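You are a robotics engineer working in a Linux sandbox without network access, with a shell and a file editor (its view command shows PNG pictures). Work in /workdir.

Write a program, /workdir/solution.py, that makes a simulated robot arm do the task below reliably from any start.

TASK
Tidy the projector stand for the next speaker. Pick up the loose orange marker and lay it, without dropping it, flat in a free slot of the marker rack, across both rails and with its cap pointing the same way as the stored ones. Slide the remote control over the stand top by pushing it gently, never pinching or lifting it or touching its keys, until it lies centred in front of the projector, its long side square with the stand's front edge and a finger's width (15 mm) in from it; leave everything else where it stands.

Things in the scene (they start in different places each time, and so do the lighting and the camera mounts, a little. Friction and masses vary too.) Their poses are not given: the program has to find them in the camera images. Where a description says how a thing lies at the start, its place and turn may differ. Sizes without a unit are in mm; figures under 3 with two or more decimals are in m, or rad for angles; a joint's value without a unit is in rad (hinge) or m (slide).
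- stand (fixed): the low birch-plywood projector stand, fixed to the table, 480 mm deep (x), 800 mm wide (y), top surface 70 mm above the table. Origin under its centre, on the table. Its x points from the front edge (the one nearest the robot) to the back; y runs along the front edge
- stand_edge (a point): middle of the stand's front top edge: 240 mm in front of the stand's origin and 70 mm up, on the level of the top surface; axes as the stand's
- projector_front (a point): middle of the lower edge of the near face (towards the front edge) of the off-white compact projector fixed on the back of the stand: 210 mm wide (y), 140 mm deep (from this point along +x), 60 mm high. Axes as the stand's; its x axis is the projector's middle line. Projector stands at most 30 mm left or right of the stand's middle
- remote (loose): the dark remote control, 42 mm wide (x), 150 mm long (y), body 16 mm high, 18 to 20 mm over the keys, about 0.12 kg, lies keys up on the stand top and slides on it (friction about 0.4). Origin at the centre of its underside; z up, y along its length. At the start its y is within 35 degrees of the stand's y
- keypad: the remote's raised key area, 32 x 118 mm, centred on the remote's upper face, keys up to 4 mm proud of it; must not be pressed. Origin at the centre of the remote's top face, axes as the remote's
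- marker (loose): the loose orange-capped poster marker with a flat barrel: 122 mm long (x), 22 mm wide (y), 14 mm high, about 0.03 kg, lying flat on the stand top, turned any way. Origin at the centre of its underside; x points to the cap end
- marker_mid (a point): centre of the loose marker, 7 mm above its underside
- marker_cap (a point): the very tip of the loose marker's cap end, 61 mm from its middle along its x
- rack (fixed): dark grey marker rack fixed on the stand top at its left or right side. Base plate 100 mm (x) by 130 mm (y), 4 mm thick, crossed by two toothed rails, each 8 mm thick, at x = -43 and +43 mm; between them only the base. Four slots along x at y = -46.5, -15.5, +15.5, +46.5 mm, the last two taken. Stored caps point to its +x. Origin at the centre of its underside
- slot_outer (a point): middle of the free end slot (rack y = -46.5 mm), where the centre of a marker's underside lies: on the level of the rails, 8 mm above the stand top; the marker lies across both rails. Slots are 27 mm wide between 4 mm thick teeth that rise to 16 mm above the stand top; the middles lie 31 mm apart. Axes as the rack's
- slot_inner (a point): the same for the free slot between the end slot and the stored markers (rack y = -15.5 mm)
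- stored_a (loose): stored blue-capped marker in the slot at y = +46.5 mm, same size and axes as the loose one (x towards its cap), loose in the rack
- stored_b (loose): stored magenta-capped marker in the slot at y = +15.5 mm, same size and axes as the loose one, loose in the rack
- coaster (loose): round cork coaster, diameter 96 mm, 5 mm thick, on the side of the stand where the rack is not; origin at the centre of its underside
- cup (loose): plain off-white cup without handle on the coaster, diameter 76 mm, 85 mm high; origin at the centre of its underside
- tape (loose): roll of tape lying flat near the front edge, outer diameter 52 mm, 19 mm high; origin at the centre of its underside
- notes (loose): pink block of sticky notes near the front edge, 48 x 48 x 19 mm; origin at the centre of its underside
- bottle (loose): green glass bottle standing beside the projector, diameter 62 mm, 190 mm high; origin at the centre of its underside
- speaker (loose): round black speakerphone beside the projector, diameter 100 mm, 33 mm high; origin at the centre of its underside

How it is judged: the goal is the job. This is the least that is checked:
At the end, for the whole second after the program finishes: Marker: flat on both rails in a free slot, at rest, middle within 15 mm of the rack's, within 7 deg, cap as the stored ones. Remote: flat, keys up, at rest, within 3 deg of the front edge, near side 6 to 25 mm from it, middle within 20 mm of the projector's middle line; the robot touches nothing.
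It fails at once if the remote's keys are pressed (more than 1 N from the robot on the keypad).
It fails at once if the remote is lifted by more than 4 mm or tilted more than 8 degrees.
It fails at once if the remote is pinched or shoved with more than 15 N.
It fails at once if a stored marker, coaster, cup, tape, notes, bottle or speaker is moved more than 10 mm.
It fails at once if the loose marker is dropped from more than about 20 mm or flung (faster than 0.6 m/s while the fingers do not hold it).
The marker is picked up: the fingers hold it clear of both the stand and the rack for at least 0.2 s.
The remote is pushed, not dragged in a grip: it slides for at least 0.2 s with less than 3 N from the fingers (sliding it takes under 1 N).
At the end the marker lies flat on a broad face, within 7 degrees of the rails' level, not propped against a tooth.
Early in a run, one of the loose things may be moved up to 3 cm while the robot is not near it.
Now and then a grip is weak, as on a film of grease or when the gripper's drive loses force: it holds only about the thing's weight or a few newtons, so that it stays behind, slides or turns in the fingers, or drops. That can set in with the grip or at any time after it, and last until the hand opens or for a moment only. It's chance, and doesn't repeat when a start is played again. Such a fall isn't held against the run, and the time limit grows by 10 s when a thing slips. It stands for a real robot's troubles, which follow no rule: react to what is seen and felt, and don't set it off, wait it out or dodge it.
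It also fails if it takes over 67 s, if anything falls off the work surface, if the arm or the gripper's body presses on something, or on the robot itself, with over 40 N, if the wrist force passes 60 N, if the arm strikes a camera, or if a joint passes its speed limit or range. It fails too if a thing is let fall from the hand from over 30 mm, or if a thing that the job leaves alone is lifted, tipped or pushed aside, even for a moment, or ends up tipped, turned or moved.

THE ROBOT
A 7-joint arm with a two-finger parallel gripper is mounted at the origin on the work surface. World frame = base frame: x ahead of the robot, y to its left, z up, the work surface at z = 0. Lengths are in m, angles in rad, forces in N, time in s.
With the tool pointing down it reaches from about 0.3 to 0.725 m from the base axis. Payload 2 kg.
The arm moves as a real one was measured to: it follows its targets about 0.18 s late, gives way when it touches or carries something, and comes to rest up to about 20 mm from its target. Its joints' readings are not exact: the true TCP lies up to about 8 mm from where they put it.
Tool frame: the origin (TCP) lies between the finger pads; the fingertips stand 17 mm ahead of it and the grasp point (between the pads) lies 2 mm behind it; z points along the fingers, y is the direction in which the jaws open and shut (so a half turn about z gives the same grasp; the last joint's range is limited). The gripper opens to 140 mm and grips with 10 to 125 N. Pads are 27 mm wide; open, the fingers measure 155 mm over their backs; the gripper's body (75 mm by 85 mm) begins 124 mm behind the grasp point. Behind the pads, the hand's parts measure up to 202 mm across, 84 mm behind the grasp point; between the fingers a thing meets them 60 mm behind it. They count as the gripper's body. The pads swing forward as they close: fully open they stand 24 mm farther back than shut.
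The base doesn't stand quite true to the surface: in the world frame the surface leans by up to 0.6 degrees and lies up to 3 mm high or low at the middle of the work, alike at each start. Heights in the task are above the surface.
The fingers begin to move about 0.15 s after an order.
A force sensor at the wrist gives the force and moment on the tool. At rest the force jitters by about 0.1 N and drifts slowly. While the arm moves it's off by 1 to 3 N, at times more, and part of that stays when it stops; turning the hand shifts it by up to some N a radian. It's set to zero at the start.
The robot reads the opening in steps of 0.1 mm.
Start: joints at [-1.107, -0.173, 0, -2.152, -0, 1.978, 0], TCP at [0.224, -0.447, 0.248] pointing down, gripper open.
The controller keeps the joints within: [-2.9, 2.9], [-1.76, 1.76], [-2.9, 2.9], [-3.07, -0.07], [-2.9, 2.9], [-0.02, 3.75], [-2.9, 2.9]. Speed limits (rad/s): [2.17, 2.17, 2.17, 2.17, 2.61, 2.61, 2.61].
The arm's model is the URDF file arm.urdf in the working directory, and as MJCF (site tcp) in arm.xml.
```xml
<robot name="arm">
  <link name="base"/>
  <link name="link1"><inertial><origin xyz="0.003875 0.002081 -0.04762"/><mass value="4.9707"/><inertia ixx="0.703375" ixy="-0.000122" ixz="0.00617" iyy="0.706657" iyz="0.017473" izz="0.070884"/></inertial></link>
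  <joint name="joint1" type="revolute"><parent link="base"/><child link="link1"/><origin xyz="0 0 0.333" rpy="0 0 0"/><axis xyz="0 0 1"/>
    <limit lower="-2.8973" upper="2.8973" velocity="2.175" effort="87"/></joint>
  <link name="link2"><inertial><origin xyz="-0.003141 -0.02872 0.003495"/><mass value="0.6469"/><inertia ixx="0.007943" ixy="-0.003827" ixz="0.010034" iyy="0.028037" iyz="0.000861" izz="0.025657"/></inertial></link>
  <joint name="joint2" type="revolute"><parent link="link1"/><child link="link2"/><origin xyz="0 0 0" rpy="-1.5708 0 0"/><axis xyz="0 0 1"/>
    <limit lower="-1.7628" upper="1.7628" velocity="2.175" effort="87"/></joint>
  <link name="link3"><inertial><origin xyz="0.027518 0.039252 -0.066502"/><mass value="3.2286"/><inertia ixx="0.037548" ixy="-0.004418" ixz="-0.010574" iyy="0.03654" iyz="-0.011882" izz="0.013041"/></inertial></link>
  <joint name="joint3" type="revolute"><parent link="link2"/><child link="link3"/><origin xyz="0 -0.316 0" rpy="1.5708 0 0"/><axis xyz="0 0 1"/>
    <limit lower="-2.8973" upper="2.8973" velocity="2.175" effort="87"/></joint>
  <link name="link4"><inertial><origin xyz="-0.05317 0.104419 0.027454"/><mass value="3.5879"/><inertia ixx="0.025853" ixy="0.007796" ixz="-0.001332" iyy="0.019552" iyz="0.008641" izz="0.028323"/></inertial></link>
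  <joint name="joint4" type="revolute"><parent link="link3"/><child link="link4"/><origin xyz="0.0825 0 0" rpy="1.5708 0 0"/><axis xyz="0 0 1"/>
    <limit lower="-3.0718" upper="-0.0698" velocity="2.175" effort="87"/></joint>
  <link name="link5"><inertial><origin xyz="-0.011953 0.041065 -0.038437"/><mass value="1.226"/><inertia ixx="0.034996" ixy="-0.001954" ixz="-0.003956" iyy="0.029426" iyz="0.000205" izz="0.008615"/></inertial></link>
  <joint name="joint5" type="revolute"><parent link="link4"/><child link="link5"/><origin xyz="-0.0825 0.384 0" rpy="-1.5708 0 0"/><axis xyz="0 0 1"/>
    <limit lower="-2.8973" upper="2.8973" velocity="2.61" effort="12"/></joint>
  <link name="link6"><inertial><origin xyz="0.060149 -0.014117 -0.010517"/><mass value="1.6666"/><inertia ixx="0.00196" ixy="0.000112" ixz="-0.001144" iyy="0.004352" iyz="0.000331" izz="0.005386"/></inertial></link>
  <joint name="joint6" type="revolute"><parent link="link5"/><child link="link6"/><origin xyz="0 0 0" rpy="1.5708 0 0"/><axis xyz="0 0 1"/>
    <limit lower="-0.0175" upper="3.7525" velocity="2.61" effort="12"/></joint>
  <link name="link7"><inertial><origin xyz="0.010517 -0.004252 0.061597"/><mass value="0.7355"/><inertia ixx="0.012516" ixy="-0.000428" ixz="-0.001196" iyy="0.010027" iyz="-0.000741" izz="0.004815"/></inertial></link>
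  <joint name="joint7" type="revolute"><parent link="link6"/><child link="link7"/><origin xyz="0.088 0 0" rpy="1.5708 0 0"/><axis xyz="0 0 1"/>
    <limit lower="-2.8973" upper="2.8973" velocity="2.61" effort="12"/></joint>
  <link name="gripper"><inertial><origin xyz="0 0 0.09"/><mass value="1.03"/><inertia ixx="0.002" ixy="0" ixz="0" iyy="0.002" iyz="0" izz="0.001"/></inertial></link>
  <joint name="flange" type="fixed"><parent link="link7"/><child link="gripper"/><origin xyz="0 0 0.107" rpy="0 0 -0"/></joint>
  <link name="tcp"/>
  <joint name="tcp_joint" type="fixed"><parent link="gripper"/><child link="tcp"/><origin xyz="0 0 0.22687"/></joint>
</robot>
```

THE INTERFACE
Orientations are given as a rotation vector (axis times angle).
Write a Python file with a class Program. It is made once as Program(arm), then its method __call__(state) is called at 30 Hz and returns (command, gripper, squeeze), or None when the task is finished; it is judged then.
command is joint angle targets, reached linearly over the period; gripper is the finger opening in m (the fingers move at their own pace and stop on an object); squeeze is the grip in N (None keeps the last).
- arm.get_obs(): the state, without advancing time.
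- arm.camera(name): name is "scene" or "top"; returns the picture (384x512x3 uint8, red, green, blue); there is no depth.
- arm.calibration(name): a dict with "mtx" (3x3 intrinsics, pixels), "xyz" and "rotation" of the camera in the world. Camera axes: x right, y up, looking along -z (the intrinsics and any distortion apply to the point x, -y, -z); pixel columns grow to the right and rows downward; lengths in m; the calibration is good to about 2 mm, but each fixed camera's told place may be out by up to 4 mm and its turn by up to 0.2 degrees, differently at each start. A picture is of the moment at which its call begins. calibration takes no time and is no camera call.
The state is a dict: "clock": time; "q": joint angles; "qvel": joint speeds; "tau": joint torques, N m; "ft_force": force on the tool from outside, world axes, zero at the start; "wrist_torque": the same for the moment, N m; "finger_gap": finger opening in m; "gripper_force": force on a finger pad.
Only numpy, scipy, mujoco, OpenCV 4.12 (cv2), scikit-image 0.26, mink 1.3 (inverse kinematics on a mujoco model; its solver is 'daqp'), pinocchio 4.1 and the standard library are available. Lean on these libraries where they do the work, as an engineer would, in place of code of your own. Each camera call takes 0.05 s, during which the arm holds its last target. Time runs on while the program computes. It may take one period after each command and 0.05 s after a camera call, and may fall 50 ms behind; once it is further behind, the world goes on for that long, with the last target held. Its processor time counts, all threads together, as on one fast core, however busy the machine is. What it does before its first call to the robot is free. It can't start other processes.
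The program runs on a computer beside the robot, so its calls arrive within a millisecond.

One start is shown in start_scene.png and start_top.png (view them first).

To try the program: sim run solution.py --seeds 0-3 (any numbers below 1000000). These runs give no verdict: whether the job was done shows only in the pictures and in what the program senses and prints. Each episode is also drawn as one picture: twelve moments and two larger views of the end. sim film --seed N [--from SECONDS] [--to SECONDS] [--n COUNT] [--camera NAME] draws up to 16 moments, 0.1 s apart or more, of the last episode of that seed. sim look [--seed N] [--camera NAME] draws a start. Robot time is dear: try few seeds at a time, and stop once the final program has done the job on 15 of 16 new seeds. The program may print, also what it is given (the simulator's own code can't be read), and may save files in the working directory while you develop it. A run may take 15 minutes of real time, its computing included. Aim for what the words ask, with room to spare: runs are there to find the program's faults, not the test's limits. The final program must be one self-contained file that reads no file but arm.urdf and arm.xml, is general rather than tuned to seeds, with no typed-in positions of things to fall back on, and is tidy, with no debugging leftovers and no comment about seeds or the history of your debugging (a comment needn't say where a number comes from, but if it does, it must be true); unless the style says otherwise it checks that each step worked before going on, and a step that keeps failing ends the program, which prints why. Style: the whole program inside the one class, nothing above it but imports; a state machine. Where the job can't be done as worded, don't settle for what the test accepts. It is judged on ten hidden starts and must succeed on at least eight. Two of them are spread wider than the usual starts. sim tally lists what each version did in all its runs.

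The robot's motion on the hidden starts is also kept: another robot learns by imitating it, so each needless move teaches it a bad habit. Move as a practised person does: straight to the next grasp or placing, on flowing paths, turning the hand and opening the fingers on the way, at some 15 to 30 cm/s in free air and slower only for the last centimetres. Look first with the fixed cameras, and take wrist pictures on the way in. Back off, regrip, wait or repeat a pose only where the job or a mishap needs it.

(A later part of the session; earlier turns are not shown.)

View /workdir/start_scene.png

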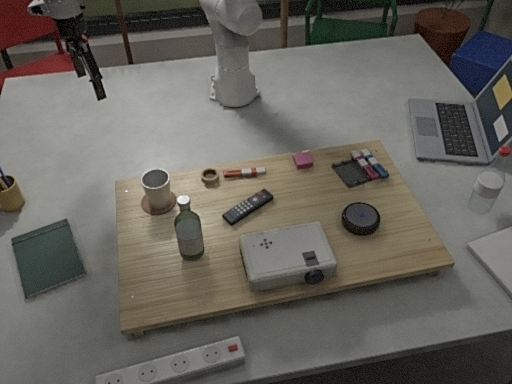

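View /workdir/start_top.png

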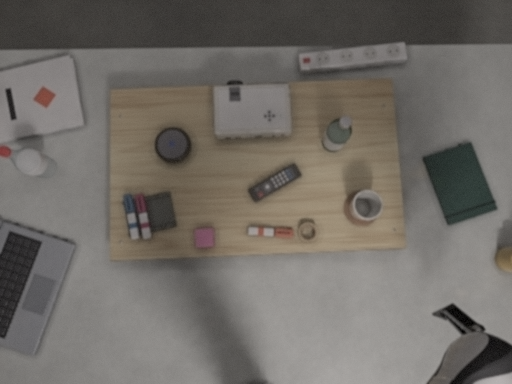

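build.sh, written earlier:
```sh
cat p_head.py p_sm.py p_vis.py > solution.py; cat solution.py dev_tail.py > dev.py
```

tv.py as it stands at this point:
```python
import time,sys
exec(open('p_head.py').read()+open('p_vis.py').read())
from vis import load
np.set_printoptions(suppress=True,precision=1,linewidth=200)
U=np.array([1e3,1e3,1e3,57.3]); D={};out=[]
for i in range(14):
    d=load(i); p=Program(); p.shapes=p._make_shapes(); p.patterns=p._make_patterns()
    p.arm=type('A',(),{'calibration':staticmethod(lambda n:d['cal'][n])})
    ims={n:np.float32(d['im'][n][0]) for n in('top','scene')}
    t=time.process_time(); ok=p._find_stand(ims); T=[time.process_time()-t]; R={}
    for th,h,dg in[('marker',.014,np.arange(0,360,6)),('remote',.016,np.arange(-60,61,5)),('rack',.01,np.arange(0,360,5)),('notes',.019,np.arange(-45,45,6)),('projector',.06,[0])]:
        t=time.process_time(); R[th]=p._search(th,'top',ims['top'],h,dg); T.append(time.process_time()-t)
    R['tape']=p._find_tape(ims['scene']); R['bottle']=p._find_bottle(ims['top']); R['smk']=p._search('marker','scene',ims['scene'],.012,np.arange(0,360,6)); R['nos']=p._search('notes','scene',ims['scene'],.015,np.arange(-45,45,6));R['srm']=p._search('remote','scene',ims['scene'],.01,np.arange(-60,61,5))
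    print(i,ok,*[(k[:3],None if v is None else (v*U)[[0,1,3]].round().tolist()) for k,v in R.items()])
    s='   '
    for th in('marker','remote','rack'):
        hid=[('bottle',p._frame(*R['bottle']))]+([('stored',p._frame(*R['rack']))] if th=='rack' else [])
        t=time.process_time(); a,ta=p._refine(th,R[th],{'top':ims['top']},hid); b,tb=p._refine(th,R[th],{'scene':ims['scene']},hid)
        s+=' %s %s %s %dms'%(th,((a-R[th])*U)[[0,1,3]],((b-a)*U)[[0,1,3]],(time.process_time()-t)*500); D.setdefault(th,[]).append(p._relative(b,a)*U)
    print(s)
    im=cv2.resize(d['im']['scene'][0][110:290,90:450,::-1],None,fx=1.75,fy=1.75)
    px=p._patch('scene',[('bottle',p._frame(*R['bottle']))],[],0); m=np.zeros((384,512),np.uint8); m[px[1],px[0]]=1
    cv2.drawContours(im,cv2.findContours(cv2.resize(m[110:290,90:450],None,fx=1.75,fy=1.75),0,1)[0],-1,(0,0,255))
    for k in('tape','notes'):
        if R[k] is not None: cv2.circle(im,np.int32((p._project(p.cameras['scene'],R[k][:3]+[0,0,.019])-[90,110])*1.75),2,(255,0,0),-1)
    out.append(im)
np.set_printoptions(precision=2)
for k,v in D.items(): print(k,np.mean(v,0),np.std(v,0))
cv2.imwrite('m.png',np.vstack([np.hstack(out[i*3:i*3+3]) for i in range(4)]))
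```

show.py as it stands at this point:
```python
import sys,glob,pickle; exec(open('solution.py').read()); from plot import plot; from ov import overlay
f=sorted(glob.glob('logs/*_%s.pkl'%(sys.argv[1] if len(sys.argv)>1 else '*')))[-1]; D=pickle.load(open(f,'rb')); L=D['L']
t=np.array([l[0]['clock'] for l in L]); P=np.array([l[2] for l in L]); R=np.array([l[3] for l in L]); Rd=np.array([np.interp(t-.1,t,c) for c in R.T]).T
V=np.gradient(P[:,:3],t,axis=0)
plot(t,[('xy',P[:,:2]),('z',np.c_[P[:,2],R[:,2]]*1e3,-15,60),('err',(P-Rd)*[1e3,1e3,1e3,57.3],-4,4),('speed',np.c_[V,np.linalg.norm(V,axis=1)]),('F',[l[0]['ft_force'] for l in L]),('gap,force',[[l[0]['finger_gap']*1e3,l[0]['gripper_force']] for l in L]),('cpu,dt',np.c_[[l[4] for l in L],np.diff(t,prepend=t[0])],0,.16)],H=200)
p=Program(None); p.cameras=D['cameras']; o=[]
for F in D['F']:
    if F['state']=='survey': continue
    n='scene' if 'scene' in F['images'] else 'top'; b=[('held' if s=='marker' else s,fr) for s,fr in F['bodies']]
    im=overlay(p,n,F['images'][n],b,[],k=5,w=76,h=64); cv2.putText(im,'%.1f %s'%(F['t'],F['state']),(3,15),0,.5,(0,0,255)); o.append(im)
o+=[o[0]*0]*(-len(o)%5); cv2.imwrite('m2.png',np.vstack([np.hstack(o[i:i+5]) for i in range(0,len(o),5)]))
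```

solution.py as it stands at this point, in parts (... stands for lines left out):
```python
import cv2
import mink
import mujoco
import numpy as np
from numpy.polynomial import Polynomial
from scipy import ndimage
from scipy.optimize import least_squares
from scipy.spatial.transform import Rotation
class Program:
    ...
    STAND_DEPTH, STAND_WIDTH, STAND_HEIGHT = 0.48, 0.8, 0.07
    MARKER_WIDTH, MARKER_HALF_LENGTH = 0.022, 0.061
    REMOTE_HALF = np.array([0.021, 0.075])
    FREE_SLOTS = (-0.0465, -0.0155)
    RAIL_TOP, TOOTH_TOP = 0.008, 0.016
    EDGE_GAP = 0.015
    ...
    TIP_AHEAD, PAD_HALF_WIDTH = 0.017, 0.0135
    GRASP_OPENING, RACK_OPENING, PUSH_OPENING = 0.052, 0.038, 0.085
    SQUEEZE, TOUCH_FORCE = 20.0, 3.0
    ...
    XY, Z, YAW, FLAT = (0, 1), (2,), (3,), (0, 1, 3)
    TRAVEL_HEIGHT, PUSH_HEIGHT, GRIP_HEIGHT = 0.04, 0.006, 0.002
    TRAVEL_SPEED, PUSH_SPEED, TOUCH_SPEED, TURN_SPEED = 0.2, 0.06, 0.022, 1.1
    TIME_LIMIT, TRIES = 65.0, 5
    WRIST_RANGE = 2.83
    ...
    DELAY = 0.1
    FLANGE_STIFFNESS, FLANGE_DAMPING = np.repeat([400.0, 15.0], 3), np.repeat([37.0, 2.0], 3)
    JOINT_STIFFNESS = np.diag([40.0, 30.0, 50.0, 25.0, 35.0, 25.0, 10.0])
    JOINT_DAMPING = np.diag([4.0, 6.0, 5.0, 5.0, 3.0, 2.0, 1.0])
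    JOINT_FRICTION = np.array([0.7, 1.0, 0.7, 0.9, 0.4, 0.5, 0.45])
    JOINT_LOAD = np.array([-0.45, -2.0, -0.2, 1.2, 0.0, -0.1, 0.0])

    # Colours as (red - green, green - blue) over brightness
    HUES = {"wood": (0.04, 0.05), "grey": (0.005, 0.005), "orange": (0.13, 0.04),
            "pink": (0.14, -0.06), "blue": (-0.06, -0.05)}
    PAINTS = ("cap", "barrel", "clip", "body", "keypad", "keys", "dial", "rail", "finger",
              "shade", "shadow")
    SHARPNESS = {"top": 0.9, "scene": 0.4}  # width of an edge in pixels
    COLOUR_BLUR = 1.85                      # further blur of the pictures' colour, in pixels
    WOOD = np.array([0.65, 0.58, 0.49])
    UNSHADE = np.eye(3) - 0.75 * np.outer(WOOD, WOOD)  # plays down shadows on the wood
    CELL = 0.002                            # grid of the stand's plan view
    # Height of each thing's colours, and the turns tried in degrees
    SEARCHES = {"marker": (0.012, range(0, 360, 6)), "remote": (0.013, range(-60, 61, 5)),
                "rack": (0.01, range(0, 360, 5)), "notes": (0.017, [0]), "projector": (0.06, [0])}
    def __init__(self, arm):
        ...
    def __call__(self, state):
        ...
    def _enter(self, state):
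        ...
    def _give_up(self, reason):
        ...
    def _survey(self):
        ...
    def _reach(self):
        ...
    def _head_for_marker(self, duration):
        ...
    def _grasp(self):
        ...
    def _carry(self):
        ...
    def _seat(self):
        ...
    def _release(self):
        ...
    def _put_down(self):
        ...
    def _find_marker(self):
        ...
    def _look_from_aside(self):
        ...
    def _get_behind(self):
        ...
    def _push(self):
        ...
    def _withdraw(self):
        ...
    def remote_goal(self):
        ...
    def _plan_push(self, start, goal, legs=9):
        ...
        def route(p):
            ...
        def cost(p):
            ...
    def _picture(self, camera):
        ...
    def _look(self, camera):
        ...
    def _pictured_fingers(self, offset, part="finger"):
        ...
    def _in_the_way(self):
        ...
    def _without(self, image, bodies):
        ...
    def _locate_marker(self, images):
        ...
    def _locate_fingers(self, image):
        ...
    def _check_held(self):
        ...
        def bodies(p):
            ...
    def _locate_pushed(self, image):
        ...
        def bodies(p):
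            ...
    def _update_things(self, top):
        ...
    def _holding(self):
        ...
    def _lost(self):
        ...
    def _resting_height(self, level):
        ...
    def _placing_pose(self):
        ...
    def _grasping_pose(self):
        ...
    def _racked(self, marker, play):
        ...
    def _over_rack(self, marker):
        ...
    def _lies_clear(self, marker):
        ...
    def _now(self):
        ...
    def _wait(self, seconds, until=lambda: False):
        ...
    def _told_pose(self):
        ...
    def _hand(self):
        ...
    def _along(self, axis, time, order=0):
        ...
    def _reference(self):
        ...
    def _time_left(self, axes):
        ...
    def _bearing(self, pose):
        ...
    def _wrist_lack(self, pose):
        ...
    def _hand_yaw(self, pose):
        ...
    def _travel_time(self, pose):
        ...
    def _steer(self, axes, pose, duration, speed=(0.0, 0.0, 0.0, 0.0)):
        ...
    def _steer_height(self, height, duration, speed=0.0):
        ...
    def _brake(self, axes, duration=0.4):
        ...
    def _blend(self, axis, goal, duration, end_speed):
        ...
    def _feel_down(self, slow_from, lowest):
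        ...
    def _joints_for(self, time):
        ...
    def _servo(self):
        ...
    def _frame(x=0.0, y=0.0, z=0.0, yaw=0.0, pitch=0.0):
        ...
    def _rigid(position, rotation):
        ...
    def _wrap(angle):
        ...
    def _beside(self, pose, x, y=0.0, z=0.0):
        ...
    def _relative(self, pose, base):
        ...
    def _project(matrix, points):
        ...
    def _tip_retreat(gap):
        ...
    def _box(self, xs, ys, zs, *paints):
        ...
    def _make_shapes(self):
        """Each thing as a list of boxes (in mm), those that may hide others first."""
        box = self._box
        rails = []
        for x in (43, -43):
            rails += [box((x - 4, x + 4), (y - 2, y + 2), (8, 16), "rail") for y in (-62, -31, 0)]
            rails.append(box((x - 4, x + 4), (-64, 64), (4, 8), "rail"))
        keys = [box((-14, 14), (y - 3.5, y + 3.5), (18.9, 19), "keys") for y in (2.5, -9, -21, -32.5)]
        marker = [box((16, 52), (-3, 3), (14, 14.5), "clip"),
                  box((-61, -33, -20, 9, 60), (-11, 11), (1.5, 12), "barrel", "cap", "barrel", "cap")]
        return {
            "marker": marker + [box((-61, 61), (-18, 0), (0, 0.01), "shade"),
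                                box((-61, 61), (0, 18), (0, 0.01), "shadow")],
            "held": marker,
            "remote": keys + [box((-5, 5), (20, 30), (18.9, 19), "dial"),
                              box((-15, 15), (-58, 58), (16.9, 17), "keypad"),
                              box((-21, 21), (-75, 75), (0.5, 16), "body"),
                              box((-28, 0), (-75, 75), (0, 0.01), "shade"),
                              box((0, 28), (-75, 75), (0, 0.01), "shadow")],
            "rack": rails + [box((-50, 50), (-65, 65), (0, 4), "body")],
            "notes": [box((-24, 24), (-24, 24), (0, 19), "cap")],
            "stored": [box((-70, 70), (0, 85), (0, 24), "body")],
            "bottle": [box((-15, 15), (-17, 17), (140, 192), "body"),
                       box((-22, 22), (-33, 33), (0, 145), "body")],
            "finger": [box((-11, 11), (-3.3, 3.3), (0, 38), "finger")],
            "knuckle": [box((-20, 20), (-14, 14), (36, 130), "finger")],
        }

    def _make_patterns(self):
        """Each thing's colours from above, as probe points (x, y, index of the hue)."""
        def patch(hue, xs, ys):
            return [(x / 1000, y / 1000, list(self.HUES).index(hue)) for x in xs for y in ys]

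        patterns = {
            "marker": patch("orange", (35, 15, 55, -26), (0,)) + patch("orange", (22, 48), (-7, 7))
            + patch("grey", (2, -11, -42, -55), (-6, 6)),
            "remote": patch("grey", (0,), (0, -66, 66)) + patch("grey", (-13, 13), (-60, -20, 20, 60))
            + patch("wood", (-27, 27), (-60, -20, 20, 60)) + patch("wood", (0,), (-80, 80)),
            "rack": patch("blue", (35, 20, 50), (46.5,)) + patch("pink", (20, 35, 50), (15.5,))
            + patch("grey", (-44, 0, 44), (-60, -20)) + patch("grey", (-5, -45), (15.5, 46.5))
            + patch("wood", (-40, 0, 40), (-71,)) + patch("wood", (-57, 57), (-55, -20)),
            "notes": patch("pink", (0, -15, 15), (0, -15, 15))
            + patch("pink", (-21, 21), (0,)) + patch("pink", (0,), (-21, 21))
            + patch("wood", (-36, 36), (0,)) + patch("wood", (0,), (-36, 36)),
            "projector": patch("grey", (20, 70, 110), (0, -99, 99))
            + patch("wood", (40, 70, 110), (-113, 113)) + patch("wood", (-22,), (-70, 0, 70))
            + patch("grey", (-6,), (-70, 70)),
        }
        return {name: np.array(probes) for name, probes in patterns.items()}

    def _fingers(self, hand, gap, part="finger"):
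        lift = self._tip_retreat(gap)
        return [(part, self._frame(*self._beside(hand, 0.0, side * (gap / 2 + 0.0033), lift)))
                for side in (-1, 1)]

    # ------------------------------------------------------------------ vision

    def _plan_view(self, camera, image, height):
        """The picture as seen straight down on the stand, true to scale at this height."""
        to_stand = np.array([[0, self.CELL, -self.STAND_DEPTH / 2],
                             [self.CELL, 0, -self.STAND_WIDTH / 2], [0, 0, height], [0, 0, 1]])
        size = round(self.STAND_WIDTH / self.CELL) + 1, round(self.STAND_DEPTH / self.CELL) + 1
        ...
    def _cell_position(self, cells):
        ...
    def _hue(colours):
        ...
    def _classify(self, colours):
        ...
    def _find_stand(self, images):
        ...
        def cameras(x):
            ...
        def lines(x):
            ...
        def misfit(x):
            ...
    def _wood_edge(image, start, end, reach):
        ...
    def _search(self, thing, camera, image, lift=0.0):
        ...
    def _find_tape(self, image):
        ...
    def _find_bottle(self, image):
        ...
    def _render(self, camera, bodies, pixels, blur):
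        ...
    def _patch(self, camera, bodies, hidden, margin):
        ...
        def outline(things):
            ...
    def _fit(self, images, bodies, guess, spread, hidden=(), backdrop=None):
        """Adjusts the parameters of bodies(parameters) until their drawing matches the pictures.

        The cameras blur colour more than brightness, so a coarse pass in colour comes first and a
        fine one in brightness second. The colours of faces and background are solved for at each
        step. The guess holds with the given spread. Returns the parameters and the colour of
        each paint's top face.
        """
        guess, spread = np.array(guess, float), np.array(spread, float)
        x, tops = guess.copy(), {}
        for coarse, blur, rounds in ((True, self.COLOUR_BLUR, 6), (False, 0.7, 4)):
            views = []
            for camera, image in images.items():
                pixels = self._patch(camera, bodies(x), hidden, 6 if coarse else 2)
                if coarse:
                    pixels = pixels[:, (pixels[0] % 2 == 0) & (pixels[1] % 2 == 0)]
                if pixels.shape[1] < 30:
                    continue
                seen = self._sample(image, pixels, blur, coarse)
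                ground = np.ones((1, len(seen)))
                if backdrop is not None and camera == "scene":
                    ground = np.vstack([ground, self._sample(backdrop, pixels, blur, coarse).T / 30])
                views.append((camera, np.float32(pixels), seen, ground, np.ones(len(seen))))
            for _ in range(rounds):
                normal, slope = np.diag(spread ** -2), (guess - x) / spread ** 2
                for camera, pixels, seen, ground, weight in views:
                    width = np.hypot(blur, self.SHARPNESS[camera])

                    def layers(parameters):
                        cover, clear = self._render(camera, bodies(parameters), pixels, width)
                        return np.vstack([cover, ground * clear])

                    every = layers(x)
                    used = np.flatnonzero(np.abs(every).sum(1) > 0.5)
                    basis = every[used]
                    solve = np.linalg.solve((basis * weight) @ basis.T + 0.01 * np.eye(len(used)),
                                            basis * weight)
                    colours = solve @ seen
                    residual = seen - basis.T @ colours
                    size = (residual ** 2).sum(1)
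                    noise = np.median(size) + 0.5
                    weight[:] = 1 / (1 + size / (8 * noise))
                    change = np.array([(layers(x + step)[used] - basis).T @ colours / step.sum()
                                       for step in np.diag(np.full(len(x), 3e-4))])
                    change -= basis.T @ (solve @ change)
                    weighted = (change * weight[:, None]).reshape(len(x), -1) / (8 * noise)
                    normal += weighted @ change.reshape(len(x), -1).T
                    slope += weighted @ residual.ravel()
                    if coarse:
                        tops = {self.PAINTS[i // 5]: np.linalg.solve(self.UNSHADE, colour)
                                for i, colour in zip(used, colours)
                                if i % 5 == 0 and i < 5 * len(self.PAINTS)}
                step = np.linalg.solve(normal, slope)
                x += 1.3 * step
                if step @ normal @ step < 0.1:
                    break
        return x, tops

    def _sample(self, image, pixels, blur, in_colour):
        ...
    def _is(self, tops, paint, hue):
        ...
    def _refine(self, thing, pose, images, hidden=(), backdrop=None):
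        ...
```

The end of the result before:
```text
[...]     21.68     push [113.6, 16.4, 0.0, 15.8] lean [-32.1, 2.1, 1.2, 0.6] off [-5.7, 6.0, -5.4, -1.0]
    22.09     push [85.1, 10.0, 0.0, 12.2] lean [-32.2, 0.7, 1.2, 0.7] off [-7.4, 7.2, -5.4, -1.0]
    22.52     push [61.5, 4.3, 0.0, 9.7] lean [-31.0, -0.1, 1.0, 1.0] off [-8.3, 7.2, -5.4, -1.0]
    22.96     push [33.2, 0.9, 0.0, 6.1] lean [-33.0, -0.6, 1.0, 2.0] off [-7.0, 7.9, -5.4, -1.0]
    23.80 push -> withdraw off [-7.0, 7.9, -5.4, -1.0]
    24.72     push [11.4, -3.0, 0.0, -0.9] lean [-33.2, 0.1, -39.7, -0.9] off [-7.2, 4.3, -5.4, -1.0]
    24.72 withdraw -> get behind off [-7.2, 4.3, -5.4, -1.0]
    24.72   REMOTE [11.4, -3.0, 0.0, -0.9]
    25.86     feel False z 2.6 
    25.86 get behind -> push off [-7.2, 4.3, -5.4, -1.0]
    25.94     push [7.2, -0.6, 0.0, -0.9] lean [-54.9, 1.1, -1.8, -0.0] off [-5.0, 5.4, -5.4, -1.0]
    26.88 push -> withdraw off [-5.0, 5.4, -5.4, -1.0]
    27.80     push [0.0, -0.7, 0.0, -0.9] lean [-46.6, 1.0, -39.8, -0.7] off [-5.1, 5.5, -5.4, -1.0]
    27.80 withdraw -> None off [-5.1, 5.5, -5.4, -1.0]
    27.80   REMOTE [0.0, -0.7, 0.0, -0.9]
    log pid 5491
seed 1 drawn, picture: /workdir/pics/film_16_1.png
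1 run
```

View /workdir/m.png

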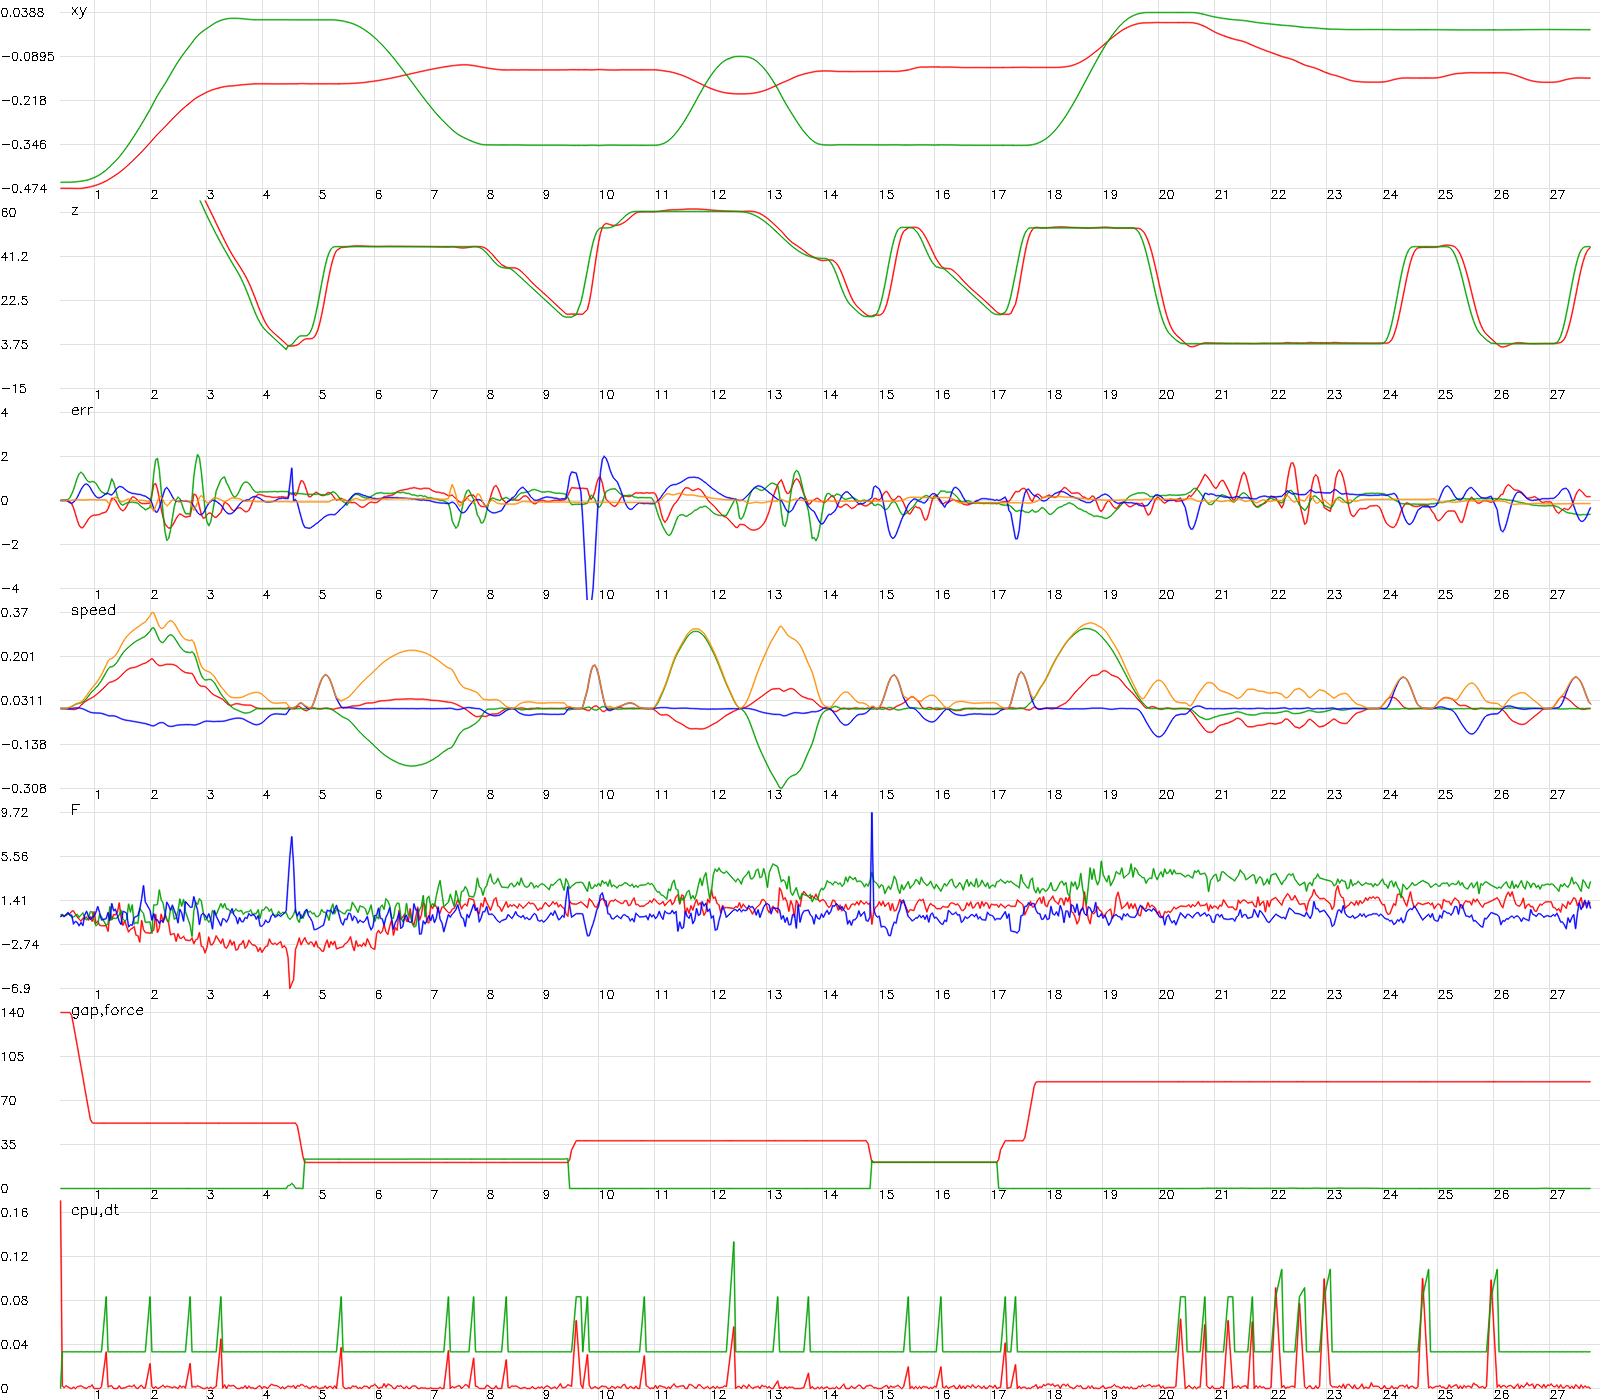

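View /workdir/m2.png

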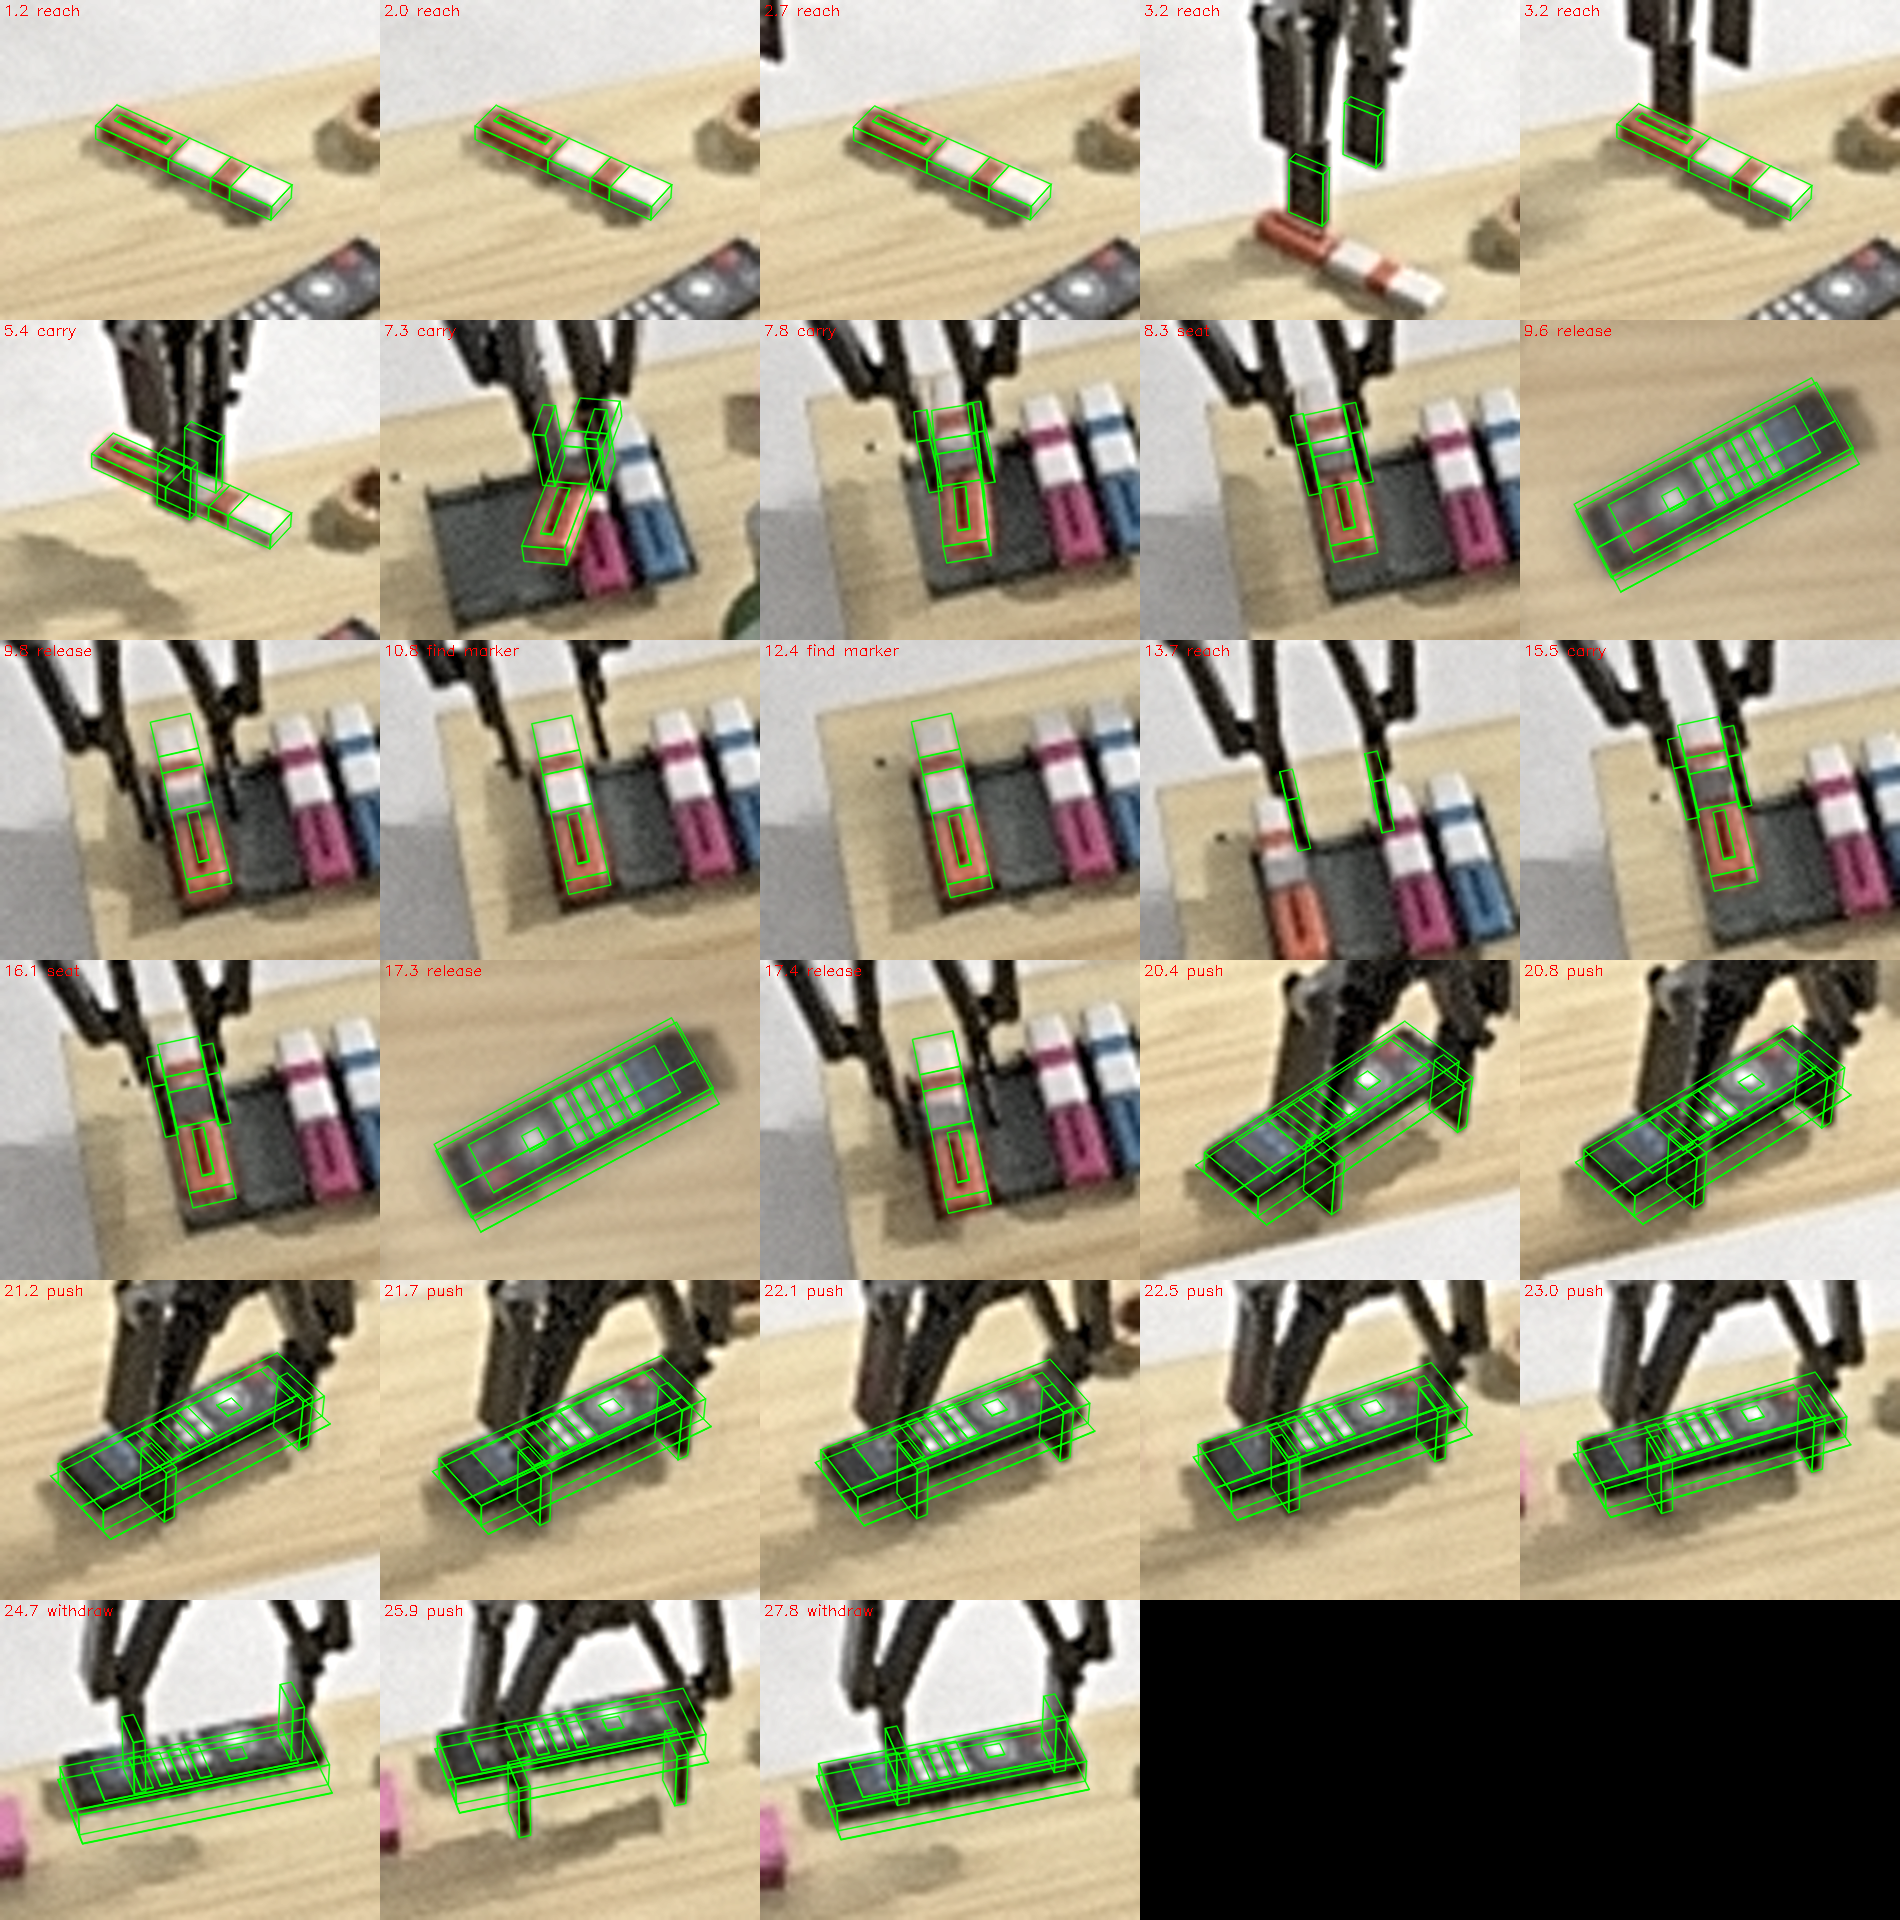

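```bash
cd /workdir; python - <<'E'
s=open('p_vis.py').read()
def rep(a,b):
    global s
    assert s.count(a)==1,(s.count(a),a); s=s.replace(a,b)
a=s.index('        keys = [box((-14'); b=s.index('    def _make_patterns')
s=s[:a]+'''        marker = [spots(14.5, ("clip", 34, 0, 36, 6)),
                  box((-61, -33, -20, 9, 60), (-11, 11), (1.5, 12), "tail", "band", "barrel", "cap")]
        keys = [("keys", x, y, 7.5, 7) for x in (-10.5, 0, 10.5) for y in (2.5, -9, -21, -32.5)]
        return {
            "marker": marker + [spots(0, ("shade", 0, -9, 122, 18), ("shadow", 0, 9, 122, 18))],
            "held": marker,
            "remote": [spots(19, *keys, ("dial", 0, 25, 9, 9)),
                       spots(17, ("keypad", 0, 0, 30, 116)),
                       box((-21, 21), (-75, 75), (0.5, 16), "body"),
                       spots(0, ("shade", -14, 0, 28, 150), ("shadow", 14, 0, 28, 150))],
            "rack": rails + [box((-50, 50), (-65, 65), (0, 4), "body")],
            "notes": [box((-24, 24), (-24, 24), (0, 19), "cap")],
            "stored": [box((-70, 70), (0, 85), (0, 24), "body")],
            "bottle": [box((-15, 15), (-17, 17), (140, 192), "body"),
                       box((-22, 22), (-33, 33), (0, 145), "body")],
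            "finger": [box((-11, 11), (0, 6.5), (0, 66), "finger")],
            "knuckle": [box((-14, 14), (7, 30), (32, 66), "finger"),
                        box((-20, 20), (-6, 45), (66, 130), "finger")],
        }

'''+s[b:]
rep('''        box = self._box
''','''        def spots(z, *rectangles):
            """Level rectangles (paint, x, y, length, width) at one height."""
            tops = [box((x - a / 2, x + a / 2), (y - b / 2, y + b / 2), (z, z), paint)
                    for paint, x, y, a, b in rectangles]
            return np.array([quads[0] for quads, _ in tops]), np.array([c[0] for _, c in tops])

        box = self._box
''')
a=s.index('        lift = self._tip'); b=s.index('    # ------------------------------------------------------------------ vision')
s=s[:a]+'''        return [(part, self._frame(*hand) @ self._frame(yaw=turn)
                 @ self._frame(0.0, gap / 2, self._tip_retreat(gap))) for turn in (0.0, np.pi)]

'''+s[b:]
a=s.index('    def _fit('); b=s.index('    def _is(')
s=s[:a]+'''    def _fit(self, images, bodies, guess, spread, hidden=(), backdrop=None, blurs=(1.5, 0.7)):
        """Adjusts the parameters of bodies(parameters) until their drawing matches the pictures.

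        The cameras blur colour, so brightness is matched, first softened and then sharp. The
        brightness of each face and of the background is solved for at every step. The guess holds
        with the given spread. Returns the parameters and the colour of each paint's top face.
        """
        guess, spread = np.array(guess, float), np.array(spread, float)
        x, tops = guess.copy(), {}
        for blur in blurs:
            views = []
            for camera, image in images.items():
                pixels = self._patch(camera, bodies(x), hidden, round(3 * blur))
                if blur > 1:
                    pixels = pixels[:, (pixels[0] % 2 == 0) & (pixels[1] % 2 == 0)]
                if pixels.shape[1] < 20:
                    continue
                ground = np.ones((1, pixels.shape[1]))
                if backdrop is not None and camera == "scene":
                    ground = np.vstack([ground, self._brightness(backdrop, pixels, blur) / 100])
                views.append((camera, np.float32(pixels), self._brightness(image, pixels, blur),
                              image[pixels[1], pixels[0]], ground, np.ones(pixels.shape[1])))
            for _ in range(5):
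                normal, slope = np.diag(spread ** -2), (guess - x) / spread ** 2
                for camera, pixels, seen, colours, ground, weight in views:
                    width = np.hypot(blur, self.SHARPNESS[camera])

                    def layers(parameters):
                        cover, clear = self._render(camera, bodies(parameters), pixels, width)
                        return np.vstack([cover, ground * clear])

                    every = layers(x)
                    used = np.flatnonzero(every.sum(1) > 0.3)
                    basis = every[used]
                    solve = np.linalg.solve((basis * weight) @ basis.T + 0.01 * np.eye(len(used)),
                                            basis * weight)
                    levels = solve @ seen
                    residual = seen - levels @ basis
                    noise = np.median(residual ** 2) + 1.0
                    weight[:] = 1 / (1 + residual ** 2 / (10 * noise))
                    change = np.array([levels @ (layers(x + step)[used] - basis) / step.sum()
                                       for step in np.diag(np.full(len(x), 3e-4))])
                    change -= change @ solve.T @ basis
                    normal += (change * weight) @ change.T / (10 * noise)
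                    slope += (change * weight) @ residual / (10 * noise)
                    tops = {paint: share @ colours / share.sum()
                            for paint, share in zip(self.PAINTS, every[::5] ** 2) if share.sum() > 3}
                step = np.linalg.solve(normal, slope)
                x += 1.4 * step
                if step @ normal @ step < 0.15:
                    break
        return x, tops

    @staticmethod
    def _brightness(image, pixels, blur):
        left, top = np.maximum(pixels[:2].min(1) - 6, 0)
        right, bottom = pixels[:2].max(1) + 7
        light = image[top:bottom, left:right] @ np.float32([0.299, 0.587, 0.114])
        return cv2.GaussianBlur(light, (0, 0), blur)[pixels[1] - top, pixels[0] - left]

'''+s[b:]
open('p_vis.py','w').write(s)
s=open('p_head.py').read()
a=s.index('    COLOUR_BLUR'); b=s.index('    CELL =')
s=s[:a]+s[b:]
s=s.replace('"cap", "barrel", "clip"','"cap", "barrel", "band", "tail", "clip"')
open('p_head.py','w').write(s)
s=open('tv.py').read()
s=s.replace("p._search(th,'top',ims['top'],h,dg)","p._search(th,'top',ims['top'])").replace(",.012,np.arange(0,360,6))",")").replace(",.015,np.arange(-45,45,6))",")").replace(",.01,np.arange(-60,61,5))",")").replace("('marker','remote','rack'):","('marker','remote','rack','notes'):").replace("        t=time.process_time(); a,ta","        if th=='rack': R[th]=p._beside(R[th],0,-.005)\n        t=time.process_time(); a,ta").replace("    print(i,ok","    if 0: print(i,ok")
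open('tv.py','w').write(s)
E
sh build.sh; export OMP_NUM_THREADS=1; python tv.py
cat > refit.py <<'E'
import sys,glob,pickle,time; exec(open('solution.py').read())
np.set_printoptions(suppress=True,precision=1,linewidth=200)
rng=np.random.default_rng(0)
def drive(g):
    try:
        while 1: next(g)
    except StopIteration as e: return e.value
def setup(D,F):
    p=Program(None); p.cameras=D['cameras']; p.backdrop=D['backdrop']; p.bottle=D['bottle']; p.pictured=F['pictured']; p.offset=F['offset'].copy(); p.sink=F['sink']; p.flip=F['flip']; p.slot=D['slot']; p.rack=D['rack']
    p._lost=lambda:False; p.state=F['state']
    def look(c):
        return np.float32(F['images'][c]); yield
    p._look=look; return p
if __name__=='__main__':
  for f in sorted(glob.glob('logs/*_%s.pkl'%(sys.argv[1] if len(sys.argv)>1 else '*'))):
    D=pickle.load(open(f,'rb')); print(f)
    for F in D['F']:
        o=[];t=time.process_time()
        if F['state'] in('carry','seat'):
            for k in range(6):
                p=setup(D,F); p.offset[[0,1,3]]=F['x'][:3]+(k>0)*rng.normal(size=3)*[.003,.002,.01]; p.slide=p.pitch=0
                drive(p._check_held()); o.append(np.r_[p.offset[[0,1,3]],p.slide,p.pitch]*[1e3,1e3,57,1e3,57])
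        elif F['state'] in('push','withdraw') and len(F['x'])==5:
            for k in range(6):
                p=setup(D,F); x=F['x']+(k>0)*rng.normal(size=5)*[.003,.002,.02,.002,.002]; p.remote=np.r_[x[:2],0,x[2]]; p.offset[:2]=x[3:]; p.state=''
                h=p._locate_pushed(np.float32(F['images']['scene']))
                if h is not None: o.append(np.r_[(p._relative(p.remote,h)*[1e3,1e3,1,57])[[0,1,3]],p.offset[:2]*1e3])
        if o: print('%.1f'%F['t'],F['state'],len(o),np.median(o,0),np.std(o,0),'%dms'%((time.process_time()-t)/6*1e3))
E
python refit.py
```

```text
    marker [-1.   0.5 -0. ] [-1.7 -1.1 -0.1] 18ms remote [ 0.6 -2.9 -0.8] [ 0.9 -0.4  0.6] 19ms rack [-0.2  2.7  1.6] [-1.  -1.4  0.1] 21ms notes [ -7.5 -15.   -7.2] [ 5.8 13.9  9.1] 10ms
    marker [-0.8 -0.7  0.5] [-1.6 -0.5 -0.4] 12ms remote [ 1.6 -2.6  2.4] [-0.2 -0.7  0.2] 24ms rack [0.2 0.1 0.6] [ 1.4 -1.   0. ] 32ms notes [  2.4 -10.4  -0.6] [-1.7  4.4 -4. ] 8ms
    marker [-0.1  1.1 -1.9] [-0.8  0.4 -0.5] 12ms remote [ 1.5  0.1 -1.8] [-2.1  0.6 -0.4] 19ms rack [ 2.8  2.3 -0.3] [ 1.1 -1.4  0.4] 25ms notes [-3.9 -2.   5.3] [ 3.9  0.9 -4. ] 8ms
    marker [-0.4  0.3  0.2] [-0.5 -0.7 -0.1] 8ms remote [ 0.1 -1.   2.6] [-1.7 -0.3  0.9] 14ms rack [0.8 2.5 1.5] [ 1.2 -0.8 -0.2] 23ms notes [-15.7   3.4  -7.6] [15.2 -5.2  4.4] 9ms
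    marker [-0.3 -0.4  0.3] [-2.  -0.3 -0.1] 14ms remote [-0.2 -1.5  0.1] [ 0.4  0.5 -0.4] 21ms rack [-0.3 -2.5  3.9] [ 1.9 -0.8  0.1] 19ms notes [-6.4 12.9  0.4] [  6.5 -13.3   2.7] 8ms
    marker [-0.6 -0.7 -1.3] [-0.6 -1.1  0.3] 13ms remote [ 3.2 -4.  -0.1] [ 0.1 -0.5  0.3] 26ms rack [ 4.1 -0.2 -0.2] [-3.  -0.9  0.1] 19ms notes [2.9 0.7 6.5] [-2.9  0.4 -2.6] 6ms
    marker [ 0.8 -0.1  1.4] [-1.4 -0.3 -0.8] 15ms remote [ 0.6 -0.6 -2.3] [ 0.6 -0.3 -0.2] 17ms rack [ 5.4  2.4 -2.2] [ 1.6 -1.5  0.7] 32ms notes [-4.7 -4.2 14.3] [ 4.2  5.6 -8.6] 12ms
    marker [-1.3  0.6  1.3] [-0.3  0.2 -1.1] 19ms remote [ 0.1 -1.5  0.8] [ 0.8 -0.2 -0.1] 21ms rack [ 2.4 -1.8 -1.5] [-1.6 -0.2  0.5] 35ms notes [-2.  -0.7  1.8] [ 3.4  0.2 -4.4] 10ms
    marker [ 0.8 -0.  -0.7] [-1.4  1.1 -0.2] 18ms remote [-2.8 -3.2  0.3] [0.1 0.4 0.7] 22ms rack [1.  0.1 3.3] [ 3.2 -1.5 -0.6] 30ms notes [-0.4 -0.   1.3] [ 0.8 -0.2  0.5] 9ms
    marker [-0.1  0.2  0.7] [-0.4 -0.6  0.8] 14ms remote [ 0.8 -0.8  0.6] [-1.9 -0.4 -0.1] 19ms rack [-0.2  1.4  1. ] [ 2.1 -2.1 -0.5] 30ms notes [-3.2 -5.3 -0.9] [ 2.5  2.9 -5.5] 9ms
    marker [1.  0.3 0.7] [-0.4  0.6 -1.4] 16ms remote [ 1.1  0.8 -0.9] [-1.   0.6 -1. ] 29ms rack [1.  0.4 4.6] [ 2.8 -0.2  0.4] 31ms notes [-4.6 -1.4  0.2] [ 4.7  1.3 -9.2] 8ms
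    marker [-0.9 -0.8 -1.2] [-2.8  0.5  1.1] 9ms remote [-0.8 -1.6 -0.8] [-1.7 -1.  -0.5] 12ms rack [-2.  -0.9  2.7] [ 0.1 -1.  -0.3] 20ms notes [-2.8  1.3  5. ] [ 2.9 -3.5  2.3] 7ms
    marker [ 1.7 -1.2  0. ] [ 0.3 -0.9 -0.6] 13ms remote [-0.3 -4.   1.7] [ 1.2 -0.2 -0.3] 21ms rack [-0.1 -0.6  0.3] [ 5.8 -0.9 -0.2] 23ms notes [ 5.8  9.2 -9.4] [ -5.7 -11.8   3.1] 8ms
    marker [-0.1 -0.3 -0.9] [-2.2  1.  -0.4] 10ms remote [ 1.6  0.8 -0.9] [-1.4  0.3  0.5] 24ms rack [ 1.3 -3.3 -1. ] [ 0.5 -0.4 -0.2] 23ms notes [-2.9  3.4  0.6] [ 5.  -5.8  7.9] 10ms
marker [ 0.13 -0.34  0.   -0.26] [0.99 1.2  0.   0.64]
remote [-0.5  -0.14  0.    0.02] [1.1  0.48 0.   0.51]
rack [ 1.21 -0.99  0.    0.03] [2.06 0.48 0.   0.38]
notes [ 3.3  -0.72  0.   -0.59] [4.59 6.8  0.   5.54]
logs/r1799220659_5491.pkl
5.4 carry 6 [-10.    7.9  -1.3  -1.4   0.3] [0.9 0.9 0.3 1.3 0.2] 21ms
7.3 carry 6 [-2.5  8.4 -0.8  8.9 -7. ] [0.6 0.1 0.2 0.4 0.6] 32ms
7.8 carry 6 [-3.2  8.  -0.6 -3.5 -4.3] [2.9 0.2 0.5 4.2 2.6] 39ms
8.3 seat 6 [-4.9  8.6 -0.9 -2.2 -3.5] [3.3 0.6 0.7 2.5 2.5] 41ms
15.5 carry 6 [-3.3  8.5 -0.7  1.3  1.2] [0.9 0.2 0.6 0.8 0.2] 46ms
16.1 seat 6 [-1.7  8.8 -0.9 -0.2  1. ] [0.4 0.2 0.6 0.4 0.2] 42ms
20.4 push 6 [-44.1  -1.8   2.4  -4.9  10. ] [1.9 1.2 0.9 1.5 0.8] 58ms
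20.8 push 6 [-28.6  -0.4  -0.1  -6.6   4.9] [1.  0.9 0.1 0.5 0.1] 67ms
21.2 push 6 [-27.3  -2.   -0.4  -7.4   6. ] [0.4 0.5 0.1 0.3 0.5] 71ms
21.7 push 6 [-33.1   1.4  -0.8  -5.3   6.7] [0.7 0.5 0.4 0.4 0.3] 69ms
22.1 push 6 [-32.9  -0.1   0.1  -7.2   7.8] [1.1 0.5 0.1 1.1 0.8] 44ms
22.5 push 6 [-31.3  -0.5  -1.1  -7.9   7.2] [0.6 0.2 0.1 0.4 0.1] 53ms
23.0 push 6 [-35.1  -0.1   0.2  -6.3   7.5] [0.4 0.2 0.2 0.3 0.1] 52ms
24.7 withdraw 6 [-35.2   0.2  -0.4  -6.2   4.4] [1.  0.5 0.1 1.2 0.5] 56ms
25.9 push 6 [-57.9   0.3  -1.   -5.2   6.7] [5.2 0.5 1.6 0.5 0.4] 56ms
27.8 withdraw 6 [-46.4   1.3  -1.8  -6.9   5.4] [3.1 0.8 0.4 1.5 0.4] 64ms
```

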